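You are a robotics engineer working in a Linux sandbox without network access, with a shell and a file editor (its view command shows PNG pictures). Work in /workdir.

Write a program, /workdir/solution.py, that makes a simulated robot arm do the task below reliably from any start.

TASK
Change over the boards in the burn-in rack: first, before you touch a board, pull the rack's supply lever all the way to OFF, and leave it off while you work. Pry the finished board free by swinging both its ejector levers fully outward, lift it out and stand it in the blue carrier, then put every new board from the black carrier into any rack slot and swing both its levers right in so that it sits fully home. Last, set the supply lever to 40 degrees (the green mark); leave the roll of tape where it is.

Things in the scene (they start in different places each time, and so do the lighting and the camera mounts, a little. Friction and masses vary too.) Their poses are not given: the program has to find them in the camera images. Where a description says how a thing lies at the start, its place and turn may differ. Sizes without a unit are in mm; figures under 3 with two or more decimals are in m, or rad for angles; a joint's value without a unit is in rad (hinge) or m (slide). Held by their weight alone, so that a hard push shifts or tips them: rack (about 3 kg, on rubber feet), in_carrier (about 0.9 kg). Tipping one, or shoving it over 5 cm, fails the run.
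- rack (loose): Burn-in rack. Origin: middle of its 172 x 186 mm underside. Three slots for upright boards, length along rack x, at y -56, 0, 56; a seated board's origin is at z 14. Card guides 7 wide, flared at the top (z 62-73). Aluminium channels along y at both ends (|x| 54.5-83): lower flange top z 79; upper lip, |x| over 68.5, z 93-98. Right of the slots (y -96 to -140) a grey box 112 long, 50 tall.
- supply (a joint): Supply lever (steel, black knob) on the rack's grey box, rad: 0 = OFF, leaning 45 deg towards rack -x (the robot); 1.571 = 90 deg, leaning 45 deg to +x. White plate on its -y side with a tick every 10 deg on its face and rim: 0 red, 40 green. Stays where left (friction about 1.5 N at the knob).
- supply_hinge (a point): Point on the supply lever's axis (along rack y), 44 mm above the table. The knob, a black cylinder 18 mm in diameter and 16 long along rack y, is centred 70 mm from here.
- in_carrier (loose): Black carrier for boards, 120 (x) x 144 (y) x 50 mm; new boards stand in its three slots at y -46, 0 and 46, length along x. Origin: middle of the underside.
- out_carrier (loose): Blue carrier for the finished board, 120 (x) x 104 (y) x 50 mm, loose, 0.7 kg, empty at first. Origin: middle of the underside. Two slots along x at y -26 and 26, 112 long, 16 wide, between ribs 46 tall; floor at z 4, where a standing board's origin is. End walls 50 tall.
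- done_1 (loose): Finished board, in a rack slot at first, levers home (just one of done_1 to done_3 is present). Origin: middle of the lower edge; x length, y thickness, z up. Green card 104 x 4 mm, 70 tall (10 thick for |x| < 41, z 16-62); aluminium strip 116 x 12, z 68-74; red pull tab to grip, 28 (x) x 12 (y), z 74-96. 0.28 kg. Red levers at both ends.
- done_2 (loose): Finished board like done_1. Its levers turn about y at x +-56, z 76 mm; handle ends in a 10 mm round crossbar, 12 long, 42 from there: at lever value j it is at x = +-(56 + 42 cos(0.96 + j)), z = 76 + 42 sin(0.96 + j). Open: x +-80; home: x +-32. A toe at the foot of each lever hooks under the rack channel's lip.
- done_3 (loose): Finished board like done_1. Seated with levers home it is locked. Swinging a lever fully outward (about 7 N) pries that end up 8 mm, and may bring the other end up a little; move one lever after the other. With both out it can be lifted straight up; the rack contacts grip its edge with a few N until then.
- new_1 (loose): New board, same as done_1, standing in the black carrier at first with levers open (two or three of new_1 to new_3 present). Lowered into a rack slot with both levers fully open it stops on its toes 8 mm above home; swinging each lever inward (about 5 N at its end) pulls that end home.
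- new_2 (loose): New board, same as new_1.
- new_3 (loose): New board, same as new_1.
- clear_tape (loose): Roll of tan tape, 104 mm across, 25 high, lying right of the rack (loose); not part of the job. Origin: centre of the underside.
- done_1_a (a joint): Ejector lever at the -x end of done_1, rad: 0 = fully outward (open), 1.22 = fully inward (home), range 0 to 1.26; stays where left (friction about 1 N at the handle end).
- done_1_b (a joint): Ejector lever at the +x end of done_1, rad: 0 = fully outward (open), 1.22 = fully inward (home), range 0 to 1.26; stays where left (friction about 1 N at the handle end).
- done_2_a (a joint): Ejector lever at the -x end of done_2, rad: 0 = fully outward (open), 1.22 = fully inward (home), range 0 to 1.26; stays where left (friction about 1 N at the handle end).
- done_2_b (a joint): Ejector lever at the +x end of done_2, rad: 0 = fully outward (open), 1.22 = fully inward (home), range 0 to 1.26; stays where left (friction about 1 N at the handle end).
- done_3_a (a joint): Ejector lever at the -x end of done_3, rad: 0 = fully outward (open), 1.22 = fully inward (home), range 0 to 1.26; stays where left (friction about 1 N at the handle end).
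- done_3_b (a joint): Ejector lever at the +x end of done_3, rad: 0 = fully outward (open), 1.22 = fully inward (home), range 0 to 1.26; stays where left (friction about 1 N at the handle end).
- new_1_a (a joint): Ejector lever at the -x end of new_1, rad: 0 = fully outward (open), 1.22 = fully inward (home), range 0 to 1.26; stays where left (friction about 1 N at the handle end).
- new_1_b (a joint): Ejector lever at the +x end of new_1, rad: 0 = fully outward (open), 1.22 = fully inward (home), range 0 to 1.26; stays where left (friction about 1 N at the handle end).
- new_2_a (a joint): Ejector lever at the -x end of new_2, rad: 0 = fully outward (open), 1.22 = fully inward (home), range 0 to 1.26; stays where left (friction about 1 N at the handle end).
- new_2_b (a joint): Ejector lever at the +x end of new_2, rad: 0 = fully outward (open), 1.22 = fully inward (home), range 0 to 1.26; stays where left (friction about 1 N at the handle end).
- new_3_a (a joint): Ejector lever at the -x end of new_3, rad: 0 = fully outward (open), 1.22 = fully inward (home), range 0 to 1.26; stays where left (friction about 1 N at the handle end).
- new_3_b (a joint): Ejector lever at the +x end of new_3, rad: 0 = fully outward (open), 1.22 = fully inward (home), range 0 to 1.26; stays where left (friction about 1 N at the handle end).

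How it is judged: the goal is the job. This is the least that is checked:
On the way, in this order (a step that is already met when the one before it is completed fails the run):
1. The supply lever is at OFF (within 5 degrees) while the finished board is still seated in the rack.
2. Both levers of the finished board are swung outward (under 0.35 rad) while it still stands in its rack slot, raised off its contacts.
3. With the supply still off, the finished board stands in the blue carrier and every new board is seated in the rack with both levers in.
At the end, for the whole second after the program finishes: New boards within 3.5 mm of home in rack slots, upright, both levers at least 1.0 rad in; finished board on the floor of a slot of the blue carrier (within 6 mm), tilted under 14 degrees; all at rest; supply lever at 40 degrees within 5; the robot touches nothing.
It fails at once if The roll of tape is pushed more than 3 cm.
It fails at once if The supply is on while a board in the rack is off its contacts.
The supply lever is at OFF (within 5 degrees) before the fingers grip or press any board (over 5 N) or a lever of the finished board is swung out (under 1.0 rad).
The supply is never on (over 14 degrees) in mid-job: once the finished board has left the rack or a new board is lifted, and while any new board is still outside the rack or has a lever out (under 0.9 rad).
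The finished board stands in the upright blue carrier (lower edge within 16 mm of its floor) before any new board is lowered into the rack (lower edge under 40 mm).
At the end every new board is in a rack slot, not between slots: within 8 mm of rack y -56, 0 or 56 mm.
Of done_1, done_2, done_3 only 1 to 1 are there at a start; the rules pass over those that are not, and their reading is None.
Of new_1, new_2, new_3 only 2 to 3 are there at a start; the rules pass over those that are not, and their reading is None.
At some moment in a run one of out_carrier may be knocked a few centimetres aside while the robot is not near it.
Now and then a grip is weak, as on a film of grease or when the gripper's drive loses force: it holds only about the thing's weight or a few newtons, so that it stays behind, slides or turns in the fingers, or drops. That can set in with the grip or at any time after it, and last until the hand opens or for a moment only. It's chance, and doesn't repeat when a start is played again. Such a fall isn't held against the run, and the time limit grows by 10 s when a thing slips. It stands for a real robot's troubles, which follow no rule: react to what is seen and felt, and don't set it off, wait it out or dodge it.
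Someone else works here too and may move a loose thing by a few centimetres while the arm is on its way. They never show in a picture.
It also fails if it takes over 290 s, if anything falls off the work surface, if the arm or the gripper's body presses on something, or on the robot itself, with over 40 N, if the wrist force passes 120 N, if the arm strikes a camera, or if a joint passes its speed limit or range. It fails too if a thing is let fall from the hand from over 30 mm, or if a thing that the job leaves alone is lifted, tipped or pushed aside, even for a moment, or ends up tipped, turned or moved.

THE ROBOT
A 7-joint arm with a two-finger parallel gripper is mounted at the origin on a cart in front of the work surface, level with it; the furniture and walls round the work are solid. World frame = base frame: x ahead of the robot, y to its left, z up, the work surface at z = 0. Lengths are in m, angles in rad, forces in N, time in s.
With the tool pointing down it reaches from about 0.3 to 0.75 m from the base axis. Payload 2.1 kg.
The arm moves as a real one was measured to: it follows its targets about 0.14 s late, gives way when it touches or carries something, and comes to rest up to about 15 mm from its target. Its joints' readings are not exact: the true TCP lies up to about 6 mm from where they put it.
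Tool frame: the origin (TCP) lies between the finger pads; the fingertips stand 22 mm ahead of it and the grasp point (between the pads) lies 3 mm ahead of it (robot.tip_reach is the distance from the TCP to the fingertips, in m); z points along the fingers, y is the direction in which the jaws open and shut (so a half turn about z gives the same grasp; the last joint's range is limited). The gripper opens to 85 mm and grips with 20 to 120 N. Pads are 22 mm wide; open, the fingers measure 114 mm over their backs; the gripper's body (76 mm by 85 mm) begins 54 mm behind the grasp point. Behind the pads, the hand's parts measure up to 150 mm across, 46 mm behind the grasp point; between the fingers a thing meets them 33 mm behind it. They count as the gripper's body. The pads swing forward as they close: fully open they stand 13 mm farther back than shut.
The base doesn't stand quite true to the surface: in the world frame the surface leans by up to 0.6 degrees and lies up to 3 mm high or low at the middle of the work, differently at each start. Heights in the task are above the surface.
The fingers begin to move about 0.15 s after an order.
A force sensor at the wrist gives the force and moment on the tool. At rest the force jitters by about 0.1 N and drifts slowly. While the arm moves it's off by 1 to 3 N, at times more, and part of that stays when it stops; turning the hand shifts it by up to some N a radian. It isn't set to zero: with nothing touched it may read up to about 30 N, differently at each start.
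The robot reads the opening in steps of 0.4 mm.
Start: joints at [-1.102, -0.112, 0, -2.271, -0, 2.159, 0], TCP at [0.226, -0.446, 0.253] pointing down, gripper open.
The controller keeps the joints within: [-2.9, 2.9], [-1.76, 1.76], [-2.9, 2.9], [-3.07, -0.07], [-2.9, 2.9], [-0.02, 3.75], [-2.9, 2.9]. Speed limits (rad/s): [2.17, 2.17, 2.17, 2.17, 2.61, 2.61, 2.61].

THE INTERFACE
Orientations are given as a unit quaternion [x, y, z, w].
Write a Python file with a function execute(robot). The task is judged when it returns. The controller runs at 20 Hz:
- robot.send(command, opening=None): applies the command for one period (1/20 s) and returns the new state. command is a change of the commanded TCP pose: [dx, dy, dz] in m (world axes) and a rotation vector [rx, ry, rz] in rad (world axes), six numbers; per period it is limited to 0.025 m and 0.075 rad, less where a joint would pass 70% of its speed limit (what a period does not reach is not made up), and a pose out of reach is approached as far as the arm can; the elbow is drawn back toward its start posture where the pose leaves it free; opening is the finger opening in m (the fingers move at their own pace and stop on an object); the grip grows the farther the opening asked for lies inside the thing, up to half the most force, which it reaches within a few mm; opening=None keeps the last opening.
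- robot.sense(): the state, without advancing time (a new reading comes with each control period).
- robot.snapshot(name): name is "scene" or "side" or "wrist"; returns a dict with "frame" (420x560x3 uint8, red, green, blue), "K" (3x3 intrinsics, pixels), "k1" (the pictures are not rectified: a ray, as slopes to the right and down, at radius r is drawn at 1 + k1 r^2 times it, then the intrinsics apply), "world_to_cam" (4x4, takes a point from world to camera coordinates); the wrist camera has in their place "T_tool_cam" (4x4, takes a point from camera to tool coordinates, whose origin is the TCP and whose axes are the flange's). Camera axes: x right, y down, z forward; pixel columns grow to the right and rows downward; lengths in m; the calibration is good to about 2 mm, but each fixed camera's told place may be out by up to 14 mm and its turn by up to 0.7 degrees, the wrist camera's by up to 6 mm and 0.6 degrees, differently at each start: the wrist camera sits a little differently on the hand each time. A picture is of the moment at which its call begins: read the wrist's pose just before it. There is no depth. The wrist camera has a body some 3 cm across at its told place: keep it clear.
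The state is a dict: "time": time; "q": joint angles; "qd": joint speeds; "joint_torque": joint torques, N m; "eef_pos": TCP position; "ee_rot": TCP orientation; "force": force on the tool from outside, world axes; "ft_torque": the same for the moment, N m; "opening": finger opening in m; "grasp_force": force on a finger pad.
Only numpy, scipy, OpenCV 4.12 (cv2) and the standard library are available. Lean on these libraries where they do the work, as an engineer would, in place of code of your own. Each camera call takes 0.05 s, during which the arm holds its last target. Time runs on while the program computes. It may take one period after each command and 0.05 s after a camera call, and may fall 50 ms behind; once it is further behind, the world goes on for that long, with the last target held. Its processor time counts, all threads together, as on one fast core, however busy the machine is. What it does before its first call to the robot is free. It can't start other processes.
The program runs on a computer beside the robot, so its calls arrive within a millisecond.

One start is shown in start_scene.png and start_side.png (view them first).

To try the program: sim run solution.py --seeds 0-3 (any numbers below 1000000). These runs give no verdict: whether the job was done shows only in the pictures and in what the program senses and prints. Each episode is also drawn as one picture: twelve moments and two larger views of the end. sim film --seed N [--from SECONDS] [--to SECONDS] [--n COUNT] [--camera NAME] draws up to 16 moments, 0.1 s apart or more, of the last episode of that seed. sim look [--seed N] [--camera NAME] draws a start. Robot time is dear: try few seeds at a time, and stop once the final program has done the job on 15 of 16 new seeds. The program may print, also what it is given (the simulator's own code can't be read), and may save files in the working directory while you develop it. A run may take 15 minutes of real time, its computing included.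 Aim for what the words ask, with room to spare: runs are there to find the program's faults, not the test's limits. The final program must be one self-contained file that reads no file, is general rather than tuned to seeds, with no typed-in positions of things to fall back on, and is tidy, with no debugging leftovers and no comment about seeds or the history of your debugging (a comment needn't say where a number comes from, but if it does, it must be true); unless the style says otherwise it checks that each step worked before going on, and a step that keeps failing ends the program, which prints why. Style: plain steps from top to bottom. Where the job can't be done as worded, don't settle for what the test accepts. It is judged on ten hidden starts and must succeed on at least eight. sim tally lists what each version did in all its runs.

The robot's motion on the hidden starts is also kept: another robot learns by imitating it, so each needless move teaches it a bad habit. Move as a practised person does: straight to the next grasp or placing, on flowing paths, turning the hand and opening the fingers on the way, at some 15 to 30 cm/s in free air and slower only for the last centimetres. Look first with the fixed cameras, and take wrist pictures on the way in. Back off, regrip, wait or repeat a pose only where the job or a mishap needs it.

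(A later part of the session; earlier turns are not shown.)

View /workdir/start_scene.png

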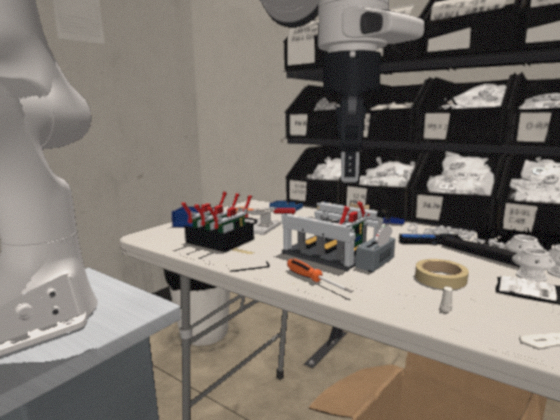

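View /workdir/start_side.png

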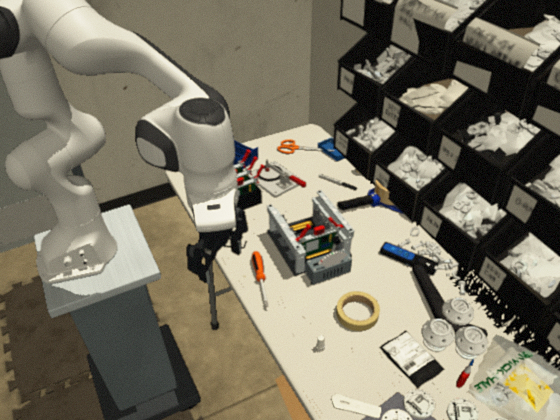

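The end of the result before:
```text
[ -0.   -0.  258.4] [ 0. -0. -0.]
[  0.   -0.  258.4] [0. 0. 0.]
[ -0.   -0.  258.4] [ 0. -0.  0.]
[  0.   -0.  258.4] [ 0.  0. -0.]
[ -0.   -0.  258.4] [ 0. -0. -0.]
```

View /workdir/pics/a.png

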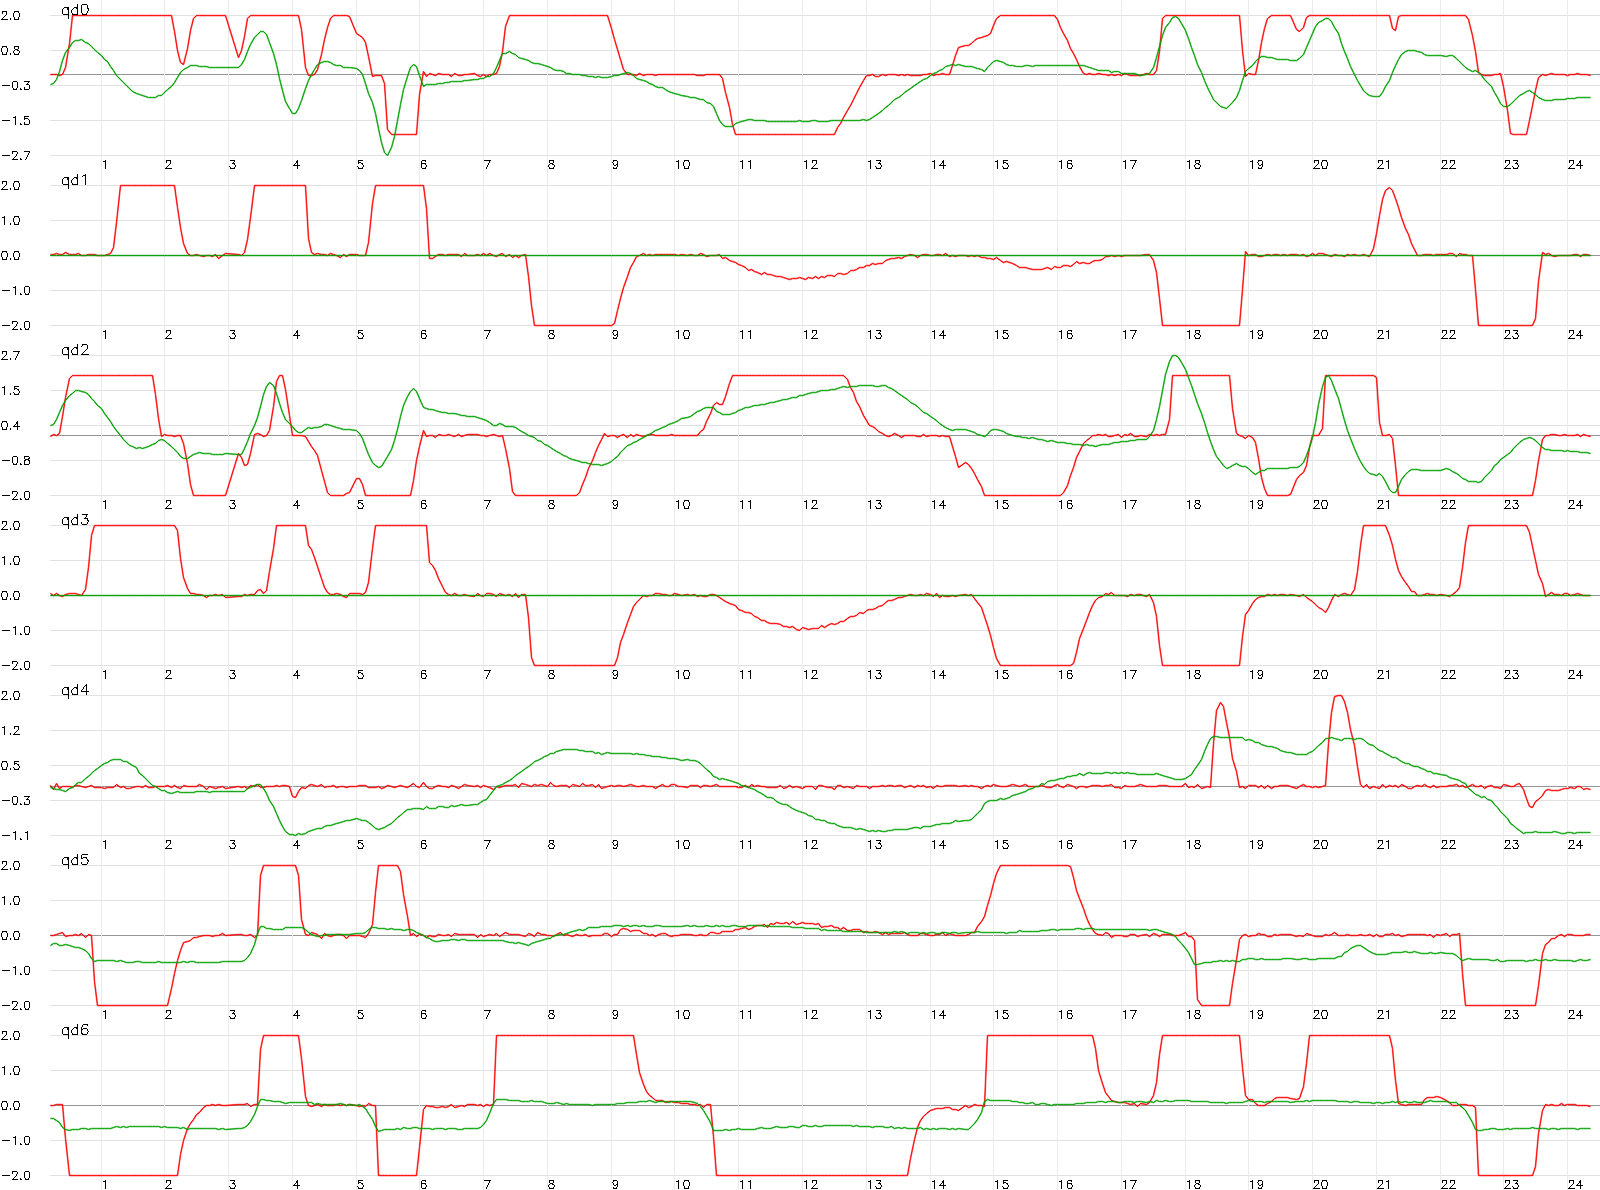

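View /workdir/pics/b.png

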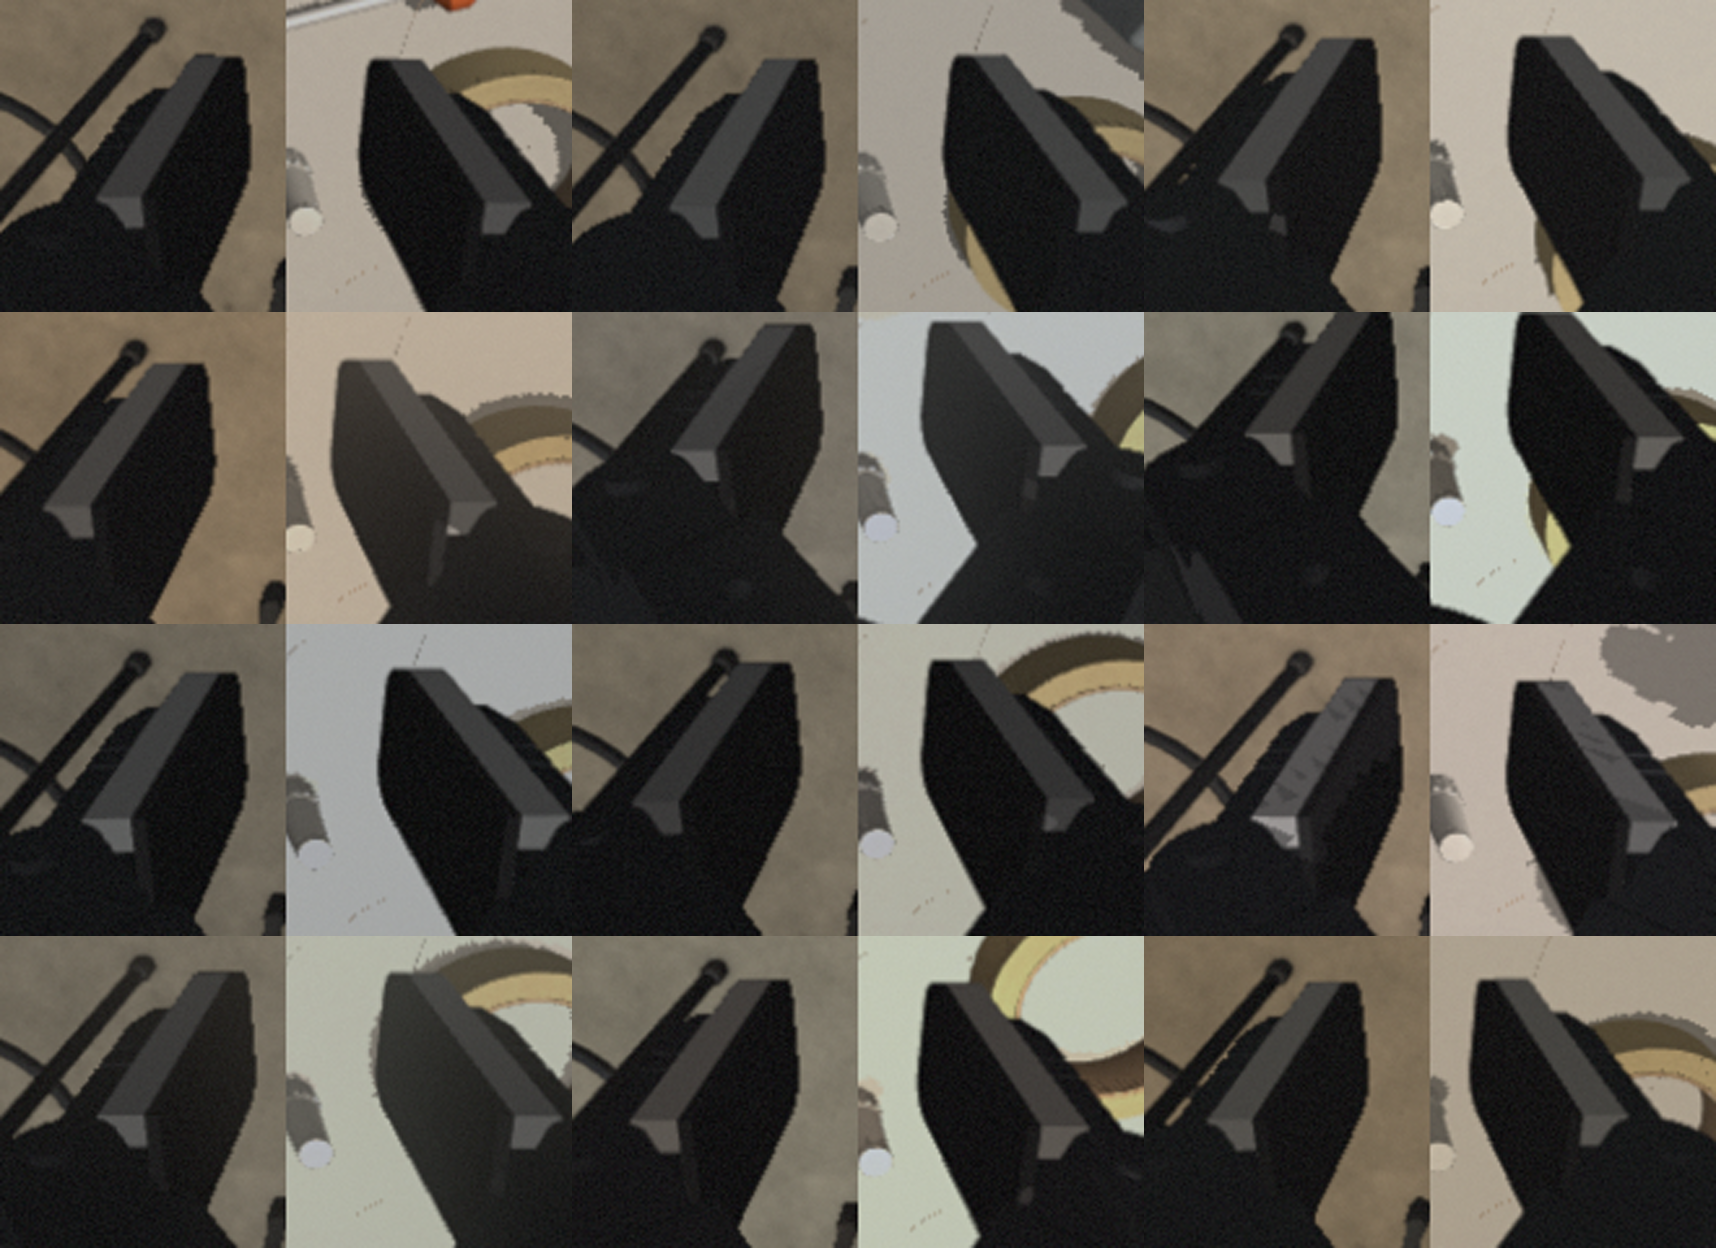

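```bash
cd /workdir; cat >> dev/kin.py <<'E'
LM=[4.970684,.646926,3.228604,3.587895,1.225946,1.666555,.735522,1.0]
LC=np.array([[.003875,.002081,-.04762],[-.003141,-.02872,.003495],[.027518,.039252,-.066502],[-.05317,.104419,.027454],[-.011953,.041065,-.038437],[.060149,-.014117,-.010517],[.010517,-.004252,.061597],[0,0,.16]])
LI=[[.7,.7,.009],[.008,.028,.026],[.037,.036,.011],[.026,.02,.028],[.036,.03,.009],[.002,.004,.005],[.0125,.01,.005],[.003,.003,.002]]
def dyn(q):
    Ts=fk(q); z=np.array([T[:3,2] for T in Ts]);o=np.array([T[:3,3] for T in Ts]);M=np.eye(7)*.1;g=np.zeros(7)
    for i in range(8):
        k=min(i,6);T=Ts[k];c=T[:3,:3]@LC[i]+T[:3,3];m=(np.arange(7)<=k)
        Jv=np.cross(z,c-o).T*m;Jw=T[:3,:3].T@z.T*m
        M+=LM[i]*Jv.T@Jv+Jw.T@np.diag(LI[i])@Jw;g+=LM[i]*9.81*Jv[2]
    return M,g
E
cat > dev/a.py <<'E'
import pickle,numpy as np
from plot import plot
from kin import *
from scipy.optimize import least_squares
from scipy.spatial.transform import Rotation as R
np.set_printoptions(precision=3,suppress=True,linewidth=150)
pics,log=pickle.load(open('data/s0.pkl','rb'))
S=[l[2] for l in log];t=np.array([s['time'] for s in S])
c=np.array([l[0] for l in log]);p=np.array([s['eef_pos'] for s in S]);q=np.array([s['q'] for s in S]);qd=np.array([s['qd'] for s in S])
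tau=np.array([s['joint_torque'] for s in S])
cr=R.from_quat([l[1] for l in log])
E=lambda k:(lambda i:np.c_[c[i]-p,(cr[i]*R.from_quat([s['ee_rot'] for s in S]).inv()).as_rotvec()])(np.maximum(np.arange(len(t))-k,0))
e0,e1,e2=E(0),E(1),E(2)
J=np.array([jac(a,b) for a,b in zip(q,p)])
Jz=np.array([jac(a,fk(a)[-1][:3,3]+fk(a)[-1][:3,2]) for a in q])-np.array([jac(a,fk(a)[-1][:3,3]) for a in q])
MG=[dyn(a) for a in q];M=np.array([m[0] for m in MG]);g=np.array([m[1] for m in MG])
qdd=np.gradient(qd,t,axis=0)
fr=tau-g-np.einsum('nij,nj->ni',M,qdd)
plot([(f'qd{i}',t,np.c_[np.clip(qd[:,i]*50,-1,1),fr[:,i]]) for i in range(7)],'pics/a.png',H=170)
for i in range(7): print(i,np.median(fr[qd[:,i]>.015,i]),np.median(fr[qd[:,i]<-.015,i]))
def res(x):
    Kq=np.diag(x[:7]);Dq=np.diag(x[7:14]);Kx=np.diag([x[14]]*3+[x[15]]*3);Dx=np.diag([x[16]]*3+[x[17]]*3)
    Jf=J+Jz*(x[18]-.2584);JT=Jf.transpose(0,2,1)
    K=Kq+JT@Kx@Jf;D=Dq+JT@Dx@Jf
    u=tau-g+x[20:27]+x[27]*J[:,2]+np.einsum('nij,nj->ni',D,qd)
    r=np.einsum('nij,nj->ni',J,np.linalg.solve(K,u[...,None])[...,0])-(e0*(1-x[19])+e1*x[19])
    return np.r_[(r*[1e3,1e3,1e3,200,200,200]).ravel(),(x-x0)[:18]/x0[:18]*1]
x0=np.r_[40,30,50,25,35,25,10,4,6,5,5,3,2,1,400,15,37,2,.107,.5,np.zeros(8)]
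print(res(x0).std());r=least_squares(res,x0,x_scale='jac');print(r.x,r.fun.std())
E
python3 dev/a.py
```

View /workdir/pics/a.png

```text
0 0.5601470324056976 -1.2747200270831065
1 0.6410931046462284 -2.4004215953220016
2 0.3969028184588752 -1.0180686030186281
3 1.0986972167721265 -0.6100755882724636
4 1.1240315476310725 nan
5 0.42639007760081393 -0.5426851347018271
6 0.38160935777870436 -0.3677286363110649
0.7294383801657792
[ 46.262  31.301  57.228  24.99   33.9    24.658  10.292   5.634   5.946   5.806   5.917   1.531   2.454   0.939 397.283  14.898  35.943   2.047
   0.106   0.459   0.245  -0.035   0.019  -0.107  -0.003  -0.025   0.077   0.799] 0.2211742851998158
numpy/_core/fromnumeric.py:3860: RuntimeWarning: Mean of empty slice.
  return _methods._mean(a, axis=axis, dtype=dtype,
numpy/_core/_methods.py:144: RuntimeWarning: invalid value encountered in scalar divide
  ret = ret.dtype.type(ret / rcount)
```

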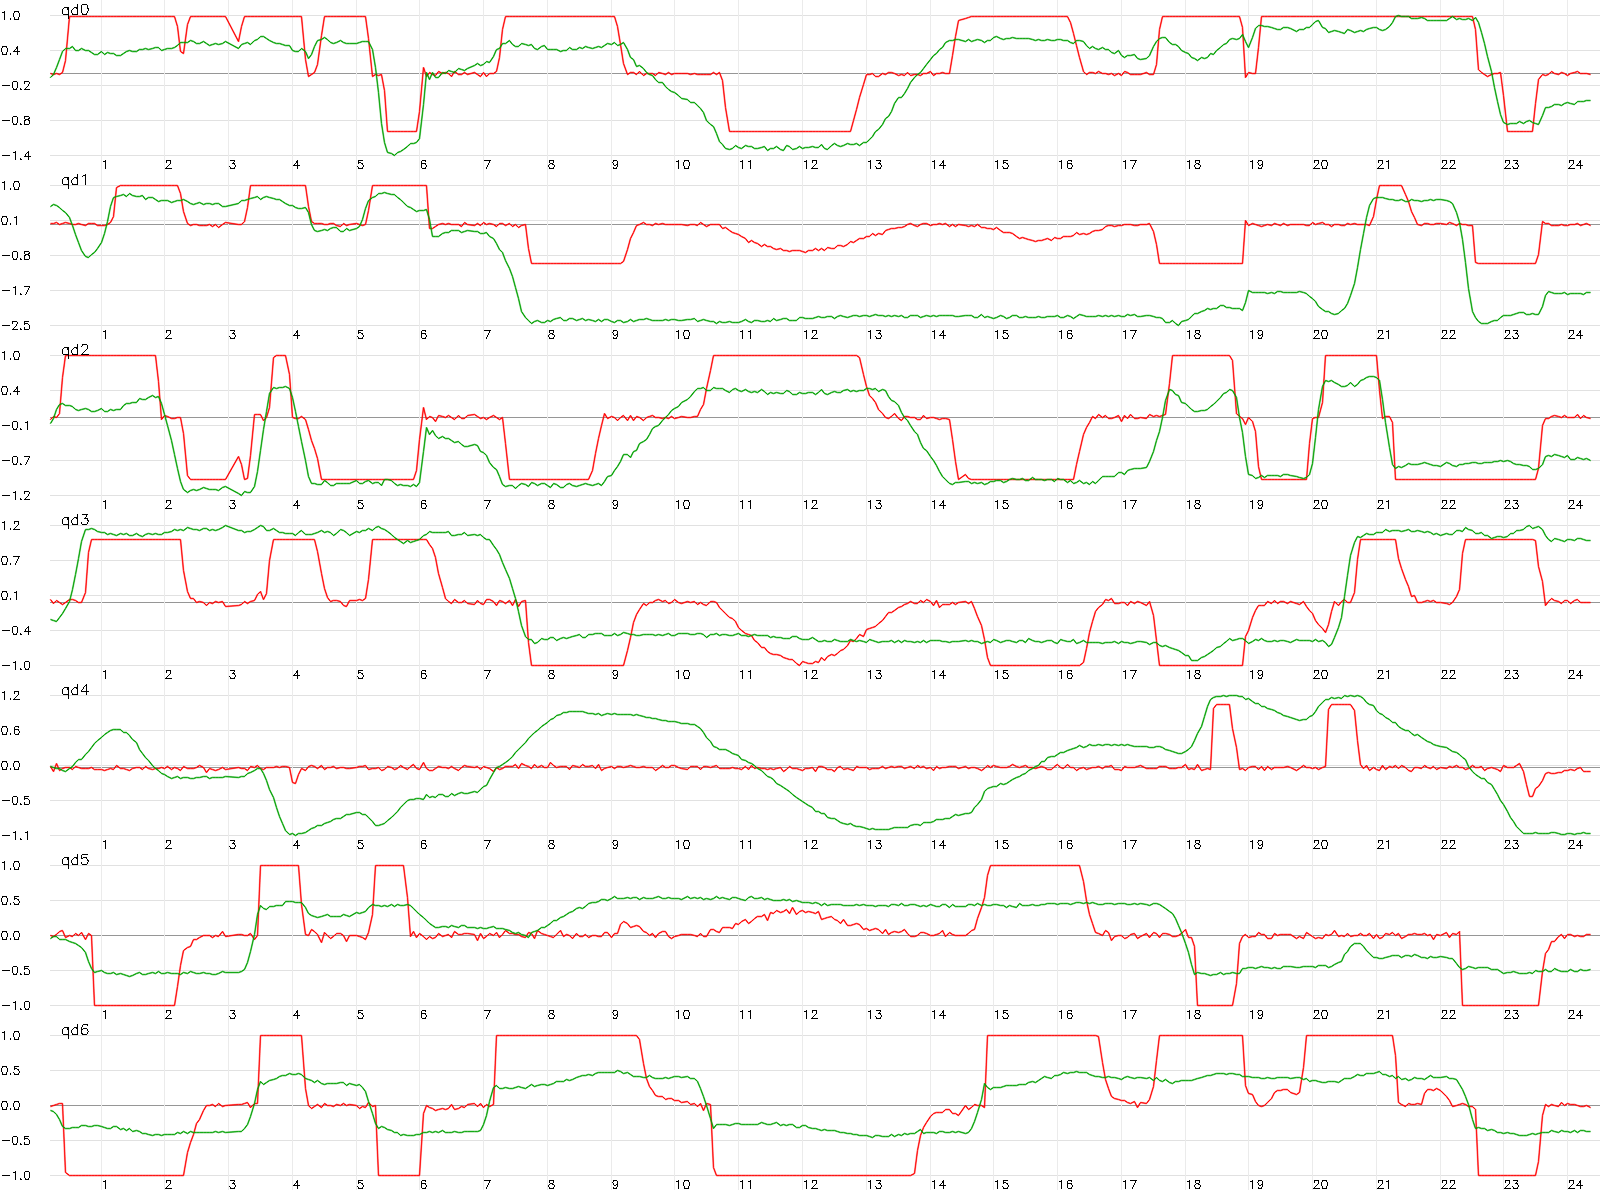

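```bash
cd /workdir; cat > dev/surr.py <<'E'
import numpy as np
from kin import *
from scipy.spatial.transform import Rotation as R
def tcp(q):
    T=fk(q)[-1];return T[:3,3]+.2584*T[:3,2],T[:3,:3]
class Surr:
    tip_reach=.022
    def __init__(s,fs=1.,kn=.05,seed=0,fext=None):
        s.q=np.array([-1.102,-.1105,0,-2.2705,0,2.1591,0]);s.q0=s.q.copy();s.qc=s.q.copy();s.qd=np.zeros(7);s.t=0;s.kn=kn
        s.p,s.R=tcp(s.q);s.f=np.array([.92,1.5,.75,.85,1.1,.48,.38])*fs;s.b=np.array([-.3,-.8,-.3,.25,0,-.05,0]);s.rng=np.random.default_rng(seed);s.fext=fext;s.F=np.zeros(3);s.lam=np.zeros(7)
    def sense(s):
        p,Rm=tcp(s.q);return dict(time=s.t,q=s.q.copy(),qd=s.qd+s.rng.normal(0,.0007,7),eef_pos=p,ee_rot=R.from_matrix(Rm).as_quat(),force=s.F+s.rng.normal(0,.2,3),opening=.085,grasp_force=0)
    def send(s,c,opening=None):
        c=np.array(c);s.p=s.p+c[:3];s.R=R.from_rotvec(c[3:]).as_matrix()@s.R;qa=s.qc.copy()
        for k in range(3):
            p,Rm=tcp(s.qc);J=jac(s.qc,p);Ji=np.linalg.pinv(J)
            s.qc=s.qc+Ji@np.r_[s.p-p,R.from_matrix(s.R@Rm.T).as_rotvec()]+(k==0)*s.kn*(np.eye(7)-Ji@J)@(s.q0-s.qc)
        M,_=dyn(s.q);T=fk(s.q)[-1];Jf=jac(s.q,T[:3,3]+.107*T[:3,2]);p=T[:3,3]+.2584*T[:3,2];J=jac(s.q,p)
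        K=np.diag([40,30,50,25,35,25,10.])+Jf.T@np.diag([400]*3+[15]*3)@Jf;D=np.diag([4,6,5,5,3,2,1.])+Jf.T@np.diag([37]*3+[2]*3)@Jf
        n=5;h=.05/n;A=M+h*D;Ai=np.linalg.inv(A);q0=s.q.copy()
        for k in range(n):
            qq=qa+(s.qc-qa)*(k+.5)/n
            if s.fext:s.F=s.fext(s.t,p+J[:3]@(s.q-q0),J[:3]@s.qd)
            v=Ai@(M@s.qd+h*(K@(qq-s.q)-s.b+J[:3].T@s.F)+s.lam)
            for it in range(4):
                for i in range(7):
                    l=min(max(s.lam[i]-v[i]/Ai[i,i],-s.f[i]*h),s.f[i]*h);v=v+Ai[:,i]*(l-s.lam[i]);s.lam[i]=l
            s.qd=v;s.q=s.q+h*v
        s.t+=.05;return s.sense()
if __name__=='__main__':
    import pickle
    pics,log=pickle.load(open('data/s0.pkl','rb'))
    for kn in(.01,.02,.05,.1,.2):
        r=Surr(kn=kn);p,Rm=r.p.copy(),R.from_matrix(r.R);E=[];Q=[]
        for pp,rr,s in log:
            rr=R.from_quat(rr);x=r.send(np.r_[pp-p,(rr*Rm.inv()).as_rotvec()]);p,Rm=pp,rr;E.append(x['eef_pos']-s['eef_pos']);Q.append(x['q']-s['q'])
        print(kn,np.std(E,0)*1e3,np.std(Q,0).round(3))
E
time python3 dev/surr.py
```

```text
0.01 [1.28524199 3.06098969 0.84839717] [0.15  0.018 0.14  0.005 0.072 0.006 0.059]
0.02 [1.27682068 3.05506744 0.84432163] [0.147 0.018 0.138 0.005 0.073 0.006 0.059]
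0.05 [1.27395812 3.02382989 0.8432949 ] [0.142 0.018 0.133 0.005 0.074 0.006 0.059]
0.1 [1.28294987 3.04062246 0.84325695] [0.141 0.018 0.131 0.005 0.074 0.006 0.059]
0.2 [1.29504018 3.05354305 0.84319146] [0.14  0.018 0.13  0.005 0.074 0.006 0.059]

real	0m3.093s
user	0m3.681s
sys	0m0.028s
```

```bash
cd /workdir; cat > dev/a.py <<'E'
import pickle,numpy as np
from plot import plot
from surr import *
np.set_printoptions(precision=3,suppress=True,linewidth=150)
pics,log=pickle.load(open('data/s0.pkl','rb'))
r=Surr(kn=.05);p,Rm=r.p.copy(),R.from_matrix(r.R);E=[];Q=[]
for pp,rr,s in log:
    rr=R.from_quat(rr);x=r.send(np.r_[pp-p,(rr*Rm.inv()).as_rotvec()]);p,Rm=pp,rr;Q.append(x['q'])
Q=np.array(Q);q=np.array([l[2]['q'] for l in log]);t=np.arange(len(q))*.05
plot([(f'q{i}',t,np.degrees(np.c_[q[:,i],Q[:,i]])) for i in (0,2,4,6)],'pics/a.png')
E
python3 dev/a.py
```

View /workdir/pics/a.png

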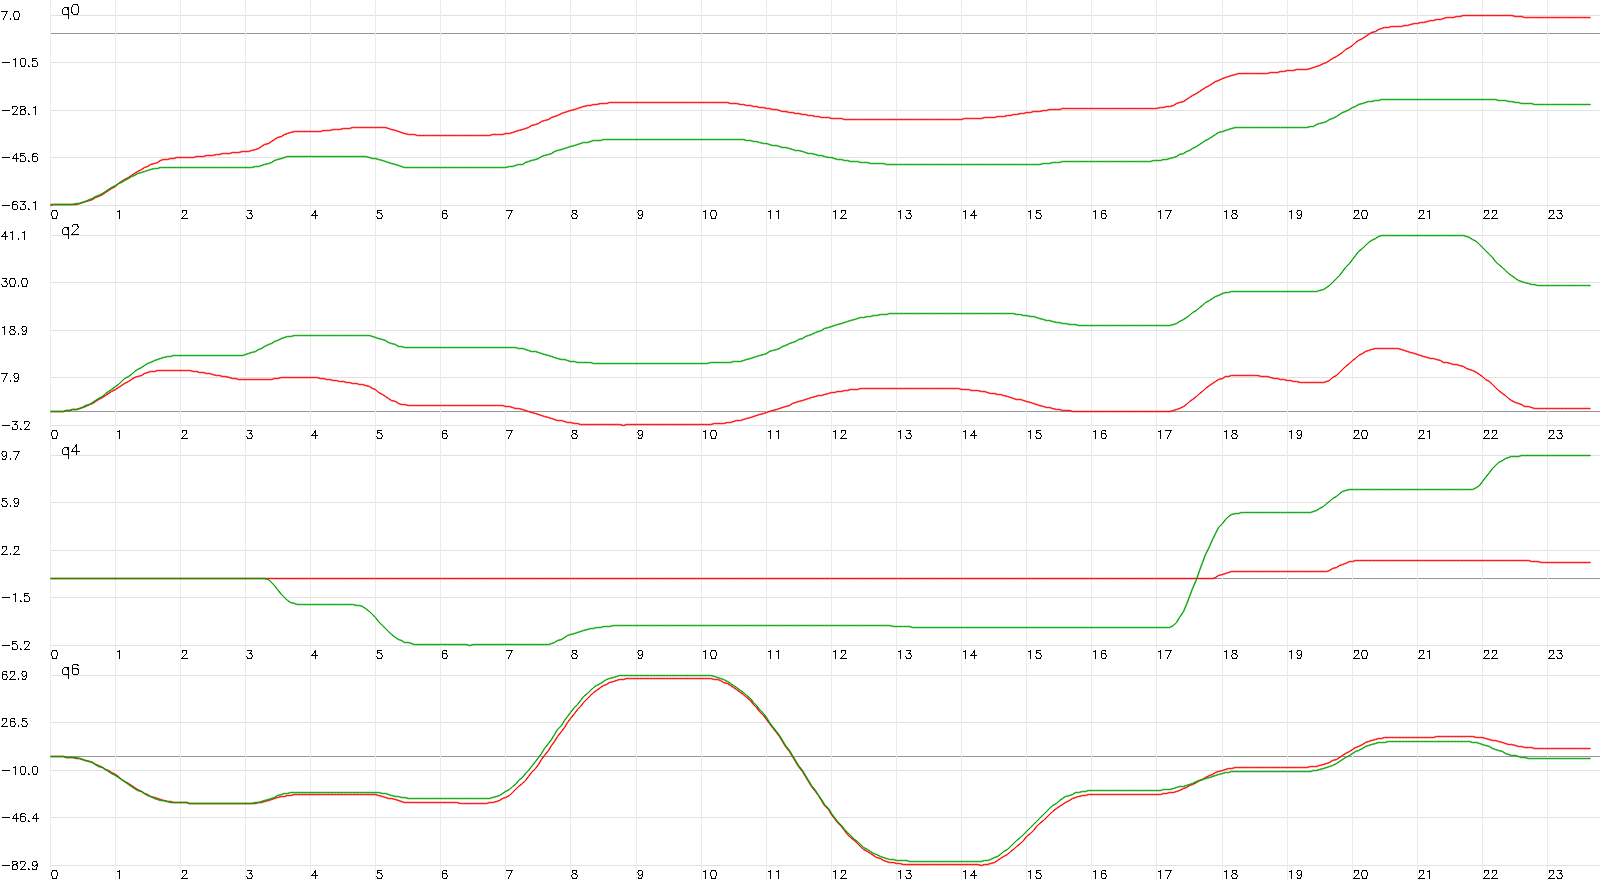

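```bash
cd /workdir; export OMP_NUM_THREADS=1 OPENBLAS_NUM_THREADS=1; sed -i 's/@(s.q0-s.qc)/@((s.q0-s.qc)*[0,0,1,0,0,0,0])/' dev/surr.py; python3 dev/surr.py
cat > dev/ctl.py <<'E'
import numpy as np
from surr import *
FR=np.array([.92,1.5,.75,.85,1.1,.48,.38])
DOWN=R.from_euler('x',np.pi)
def rot(v): return R.from_euler('z',v[5])*R.from_euler('yx',[v[4],v[3]])*DOWN
class Arm:
    def __init__(s,r,P):
        s.r=r;s.P=P;s.s=r.sense();s.p=s.s['eef_pos'].copy();s.R=R.from_quat(s.s['ee_rot'])
        x=s.R.apply([1,0,0]);s.goal=np.r_[s.p,0,0,np.arctan2(x[1],x[0])];s.seg=[];s.t=0;s.I=np.zeros(6);s.sg=np.zeros(7);s.log=[];s.tag=0
    def ref(s,t):
        v=s.goal.copy()
        for t0,T,d in s.seg:
            u=min(max((t-t0)/T,0),1);v-=d*(1-u**3*(10-15*u+6*u*u))
        return v
    def step(s):
        lead,kp,kr,ki,lam,q0,fs,la,kd,ka=s.P
        st=s.s;q=st['q'];now=s.ref(s.t);Rm=R.from_quat(st['ee_rot'])
        e=np.r_[now[:3]-st['eef_pos'],(rot(now)*Rm.inv()).as_rotvec()]
        T=fk(q)[-1];J=jac(q,st['eef_pos']);Jf=jac(q,T[:3,3]+.107*T[:3,2])
        K=np.diag([40,30,50,25,35,25,10.])+Jf.T@np.diag([400]*3+[15]*3)@Jf
        v=(s.ref(s.t+la+.025)-s.ref(s.t+la-.025))/.05
        v0=(s.ref(s.t+.025)-s.ref(s.t-.025))/.05
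        a=(s.ref(s.t+.125)-2*s.ref(s.t+.075)+s.ref(s.t+.025))/.05**2
        Ji=np.linalg.pinv(J);N=np.eye(7)-Ji@J
        w=Ji@(v+lam*e)+N@st['qd']
        s.sg+=(np.sign(w)-s.sg)*np.minimum(1,abs(w)*.05/q0)
        s.I+=ki*.05*np.clip(e,-np.r_[[.003]*3,[.015]*3],np.r_[[.003]*3,[.015]*3])
        c=J@np.linalg.solve(K,fs*FR*s.sg)+s.I+e*np.r_[[kp]*3,[kr]*3]+kd*(v0-J@st['qd'])+ka*a
        x=s.ref(s.t+.05)+(lead-.05)*(s.ref(s.t+.1)-s.ref(s.t+.05))/.05
        p=x[:3]+c[:3];Rn=R.from_rotvec(c[3:])*rot(x)
        s.s=s.r.send(np.r_[p-s.p,(Rn*s.R.inv()).as_rotvec()]);s.p,s.R=p,Rn;s.t+=.05;s.log.append((s.t,e,s.tag,c))
    def move(s,g,T,frac=1,tag=0):
        g=np.r_[g[:3],0,0,g[3]];s.seg.append((s.t,T,g-s.goal));s.goal=g;s.tag=tag
        for i in range(int(round(T*frac*20))):s.step()
def trial(P,fs):
    def fext(t,p,v):
        F=np.zeros(3)
        if 4.9<t<5.7:F[0]=7*min(1,(t-4.9)/.2)
        if 9.0<t<13.5:F[2]=-2.75
        return F
    a=Arm(Surr(fs=fs,kn=KN,fext=fext),P)
    for g,T,f,tag in [((.5,-.36,.22,.1),2,.8,0),((.57,-.38,.11,.1),1.2,.85,0),((.48,-.39,.11,.1),1.1,1,1),((.5,-.3,.17,.1),.9,.7,0),((.5,-.3,.12,.1),.6,1,1),((.44,-.305,.128,.1),1.2,1,1),((.56,-.295,.128,.1),1.6,1,1),((.5,-.3,.10,.1),.9,1.4,1),((.5,-.3,.22,.1),1,.7,1),((.45,.15,.22,-.2),2.5,.85,0),((.45,.15,.17,-.2),.7,.8,0),((.452,.148,.16,-.2),.4,1.5,2),((.452,.148,.08,-.2),1.2,1.5,2),((.452,.148,.2,-.2),1,.7,0),((.55,-.25,.21,.1),2.3,.85,0),((.55,-.25,.17,.1),.7,.8,0),((.548,-.252,.16,.1),.4,1.5,2),((.548,-.252,.10,.1),1.2,2.5,2)]:a.move(g,T,f,tag)
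    return a.log
KN=.05
def cost(P):
    c=0
    for fs in(.75,1.2):
        L=trial(P,fs);e=np.array([l[1] for l in L])*[1e3,1e3,1e3,100,100,60];w=np.array([[.1,1,3][l[2]] for l in L]);u=np.diff(np.array([l[3] for l in L])[:,:3]*1e3,2,axis=0)
        c+=np.sum(w[:,None]*e**2)/w.sum()+.02*np.mean(u**2)*3
    return c/2 if np.isfinite(c) else 1e6
if __name__=='__main__':
    from multiprocessing import Pool
    P=np.array([.13,1,1,3,4,.002,.8,.08,.03,.005]);mu=np.log(P);sg=np.array([.1]+[.5]*9);rng=np.random.default_rng(0)
    print(cost(P))
    with Pool(4) as pl:
        for it in range(12):
            X=mu+sg*rng.normal(size=(32,10));c=np.array(pl.map(cost,np.exp(X)));b=X[np.argsort(c)[:8]];sg=.6*sg+.4*np.sqrt(((b-mu)**2).mean(0));mu=b.mean(0);print(c.min().round(2),np.exp(mu).round(4).tolist(),flush=True)
E
time python3 dev/ctl.py
```

```text
0.01 [1.34102722 2.61508274 0.84618918] [0.049 0.004 0.046 0.004 0.02  0.003 0.021]
0.02 [1.33764726 2.17969925 0.86313285] [0.025 0.004 0.024 0.004 0.009 0.003 0.015]
0.05 [1.38455993 2.11528256 0.88794532] [0.013 0.004 0.013 0.004 0.002 0.002 0.012]
0.1 [1.53708195 2.44272484 0.89823682] [0.04  0.004 0.039 0.004 0.007 0.003 0.014]
0.2 [1.59876936 2.69556801 0.90222698] [0.058 0.004 0.056 0.004 0.009 0.003 0.016]
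7.874010502574517
3.02 [0.1319, 1.4745, 0.9862, 2.4221, 4.8855, 0.0021, 1.0064, 0.0774, 0.028, 0.007]
2.56 [0.1411, 1.8737, 0.9905, 2.6656, 5.1276, 0.0018, 0.9863, 0.0758, 0.0388, 0.0073]
2.15 [0.146, 2.187, 1.0712, 1.9299, 5.9359, 0.0023, 1.0071, 0.0883, 0.0594, 0.0083]
1.88 [0.1537, 2.4259, 1.1072, 1.8312, 5.2851, 0.0021, 0.9511, 0.0808, 0.0854, 0.01]
1.72 [0.164, 2.7201, 1.1581, 2.0227, 8.6645, 0.0017, 0.8391, 0.094, 0.1165, 0.0082]
/workdir/dev/ctl.py:49: RuntimeWarning: overflow encountered in square
  c+=np.sum(w[:,None]*e**2)/w.sum()+.02*np.mean(u**2)*3
multiprocessing.pool.RemoteTraceback: 
"""
Traceback (most recent call last):
  File "/workdir/dev/ctl.py", line 48, in cost
    L=trial(P,fs);e=np.array([l[1] for l in L])*[1e3,1e3,1e3,100,100,60];w=np.array([[.1,1,3][l[2]] for l in L]);u=np.diff(np.array([l[3] for l in L])[:,:3]*1e3,2,axis=0)
  File "/workdir/dev/ctl.py", line 42, in trial
    for g,T,f,tag in [((.5,-.36,.22,.1),2,.8,0),((.57,-.38,.11,.1),1.2,.85,0),((.48,-.39,.11,.1),1.1,1,1),((.5,-.3,.17,.1),.9,.7,0),((.5,-.3,.12,.1),.6,1,1),((.44,-.305,.128,.1),1.2,1,1),((.56,-.295,.128,.1),1.6,1,1),((.5,-.3,.10,.1),.9,1.4,1),((.5,-.3,.22,.1),1,.7,1),((.45,.15,.22,-.2),2.5,.85,0),((.45,.15,.17,-.2),.7,.8,0),((.452,.148,.16,-.2),.4,1.5,2),((.452,.148,.08,-.2),1.2,1.5,2),((.452,.148,.2,-.2),1,.7,0),((.55,-.25,.21,.1),2.3,.85,0),((.55,-.25,.17,.1),.7,.8,0),((.548,-.252,.16,.1),.4,1.5,2),((.548,-.252,.10,.1),1.2,2.5,2)]:a.move(g,T,f,tag)
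                                                                                                                                                                                                                                                                                                                                                                                                                                                                                                                                                            ~~~~~~^^^^^^^^^^^
  File "/workdir/dev/ctl.py", line 34, in move
    for i in range(int(round(T*frac*20))):s.step()
                                          ~~~~~~^^
  File "/workdir/dev/ctl.py", line 30, in step
    p=x[:3]+c[:3];Rn=R.from_rotvec(c[3:])*rot(x)
                     ~~~~~~~~~~~~~~~~~~~~^~~~~~~
  File "scipy/spatial/transform/_rotation.pyx", line 2692, in scipy.spatial.transform._rotation.Rotation.__mul__
  File "scipy/spatial/transform/_rotation.pyx", line 870, in scipy.spatial.transform._rotation.Rotation.__init__
ValueError: Found zero norm quaternions in `quat`.
"""

The above exception was the direct cause of the following exception:

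Traceback (most recent call last):
  File "/workdir/dev/ctl.py", line 57, in <module>
    X=mu+sg*rng.normal(size=(32,10));c=np.array(pl.map(cost,np.exp(X)));b=X[np.argsort(c)[:8]];sg=.6*sg+.4*np.sqrt(((b-mu)**2).mean(0));mu=b.mean(0);print(c.min().round(2),np.exp(mu).round(4).tolist(),flush=True)
                                                ~~~~~~^^^^^^^^^^^^^^^^
ValueError: Found zero norm quaternions in `quat`.

real	1m14.086s
user	4m46.585s
sys	0m0.092s
```

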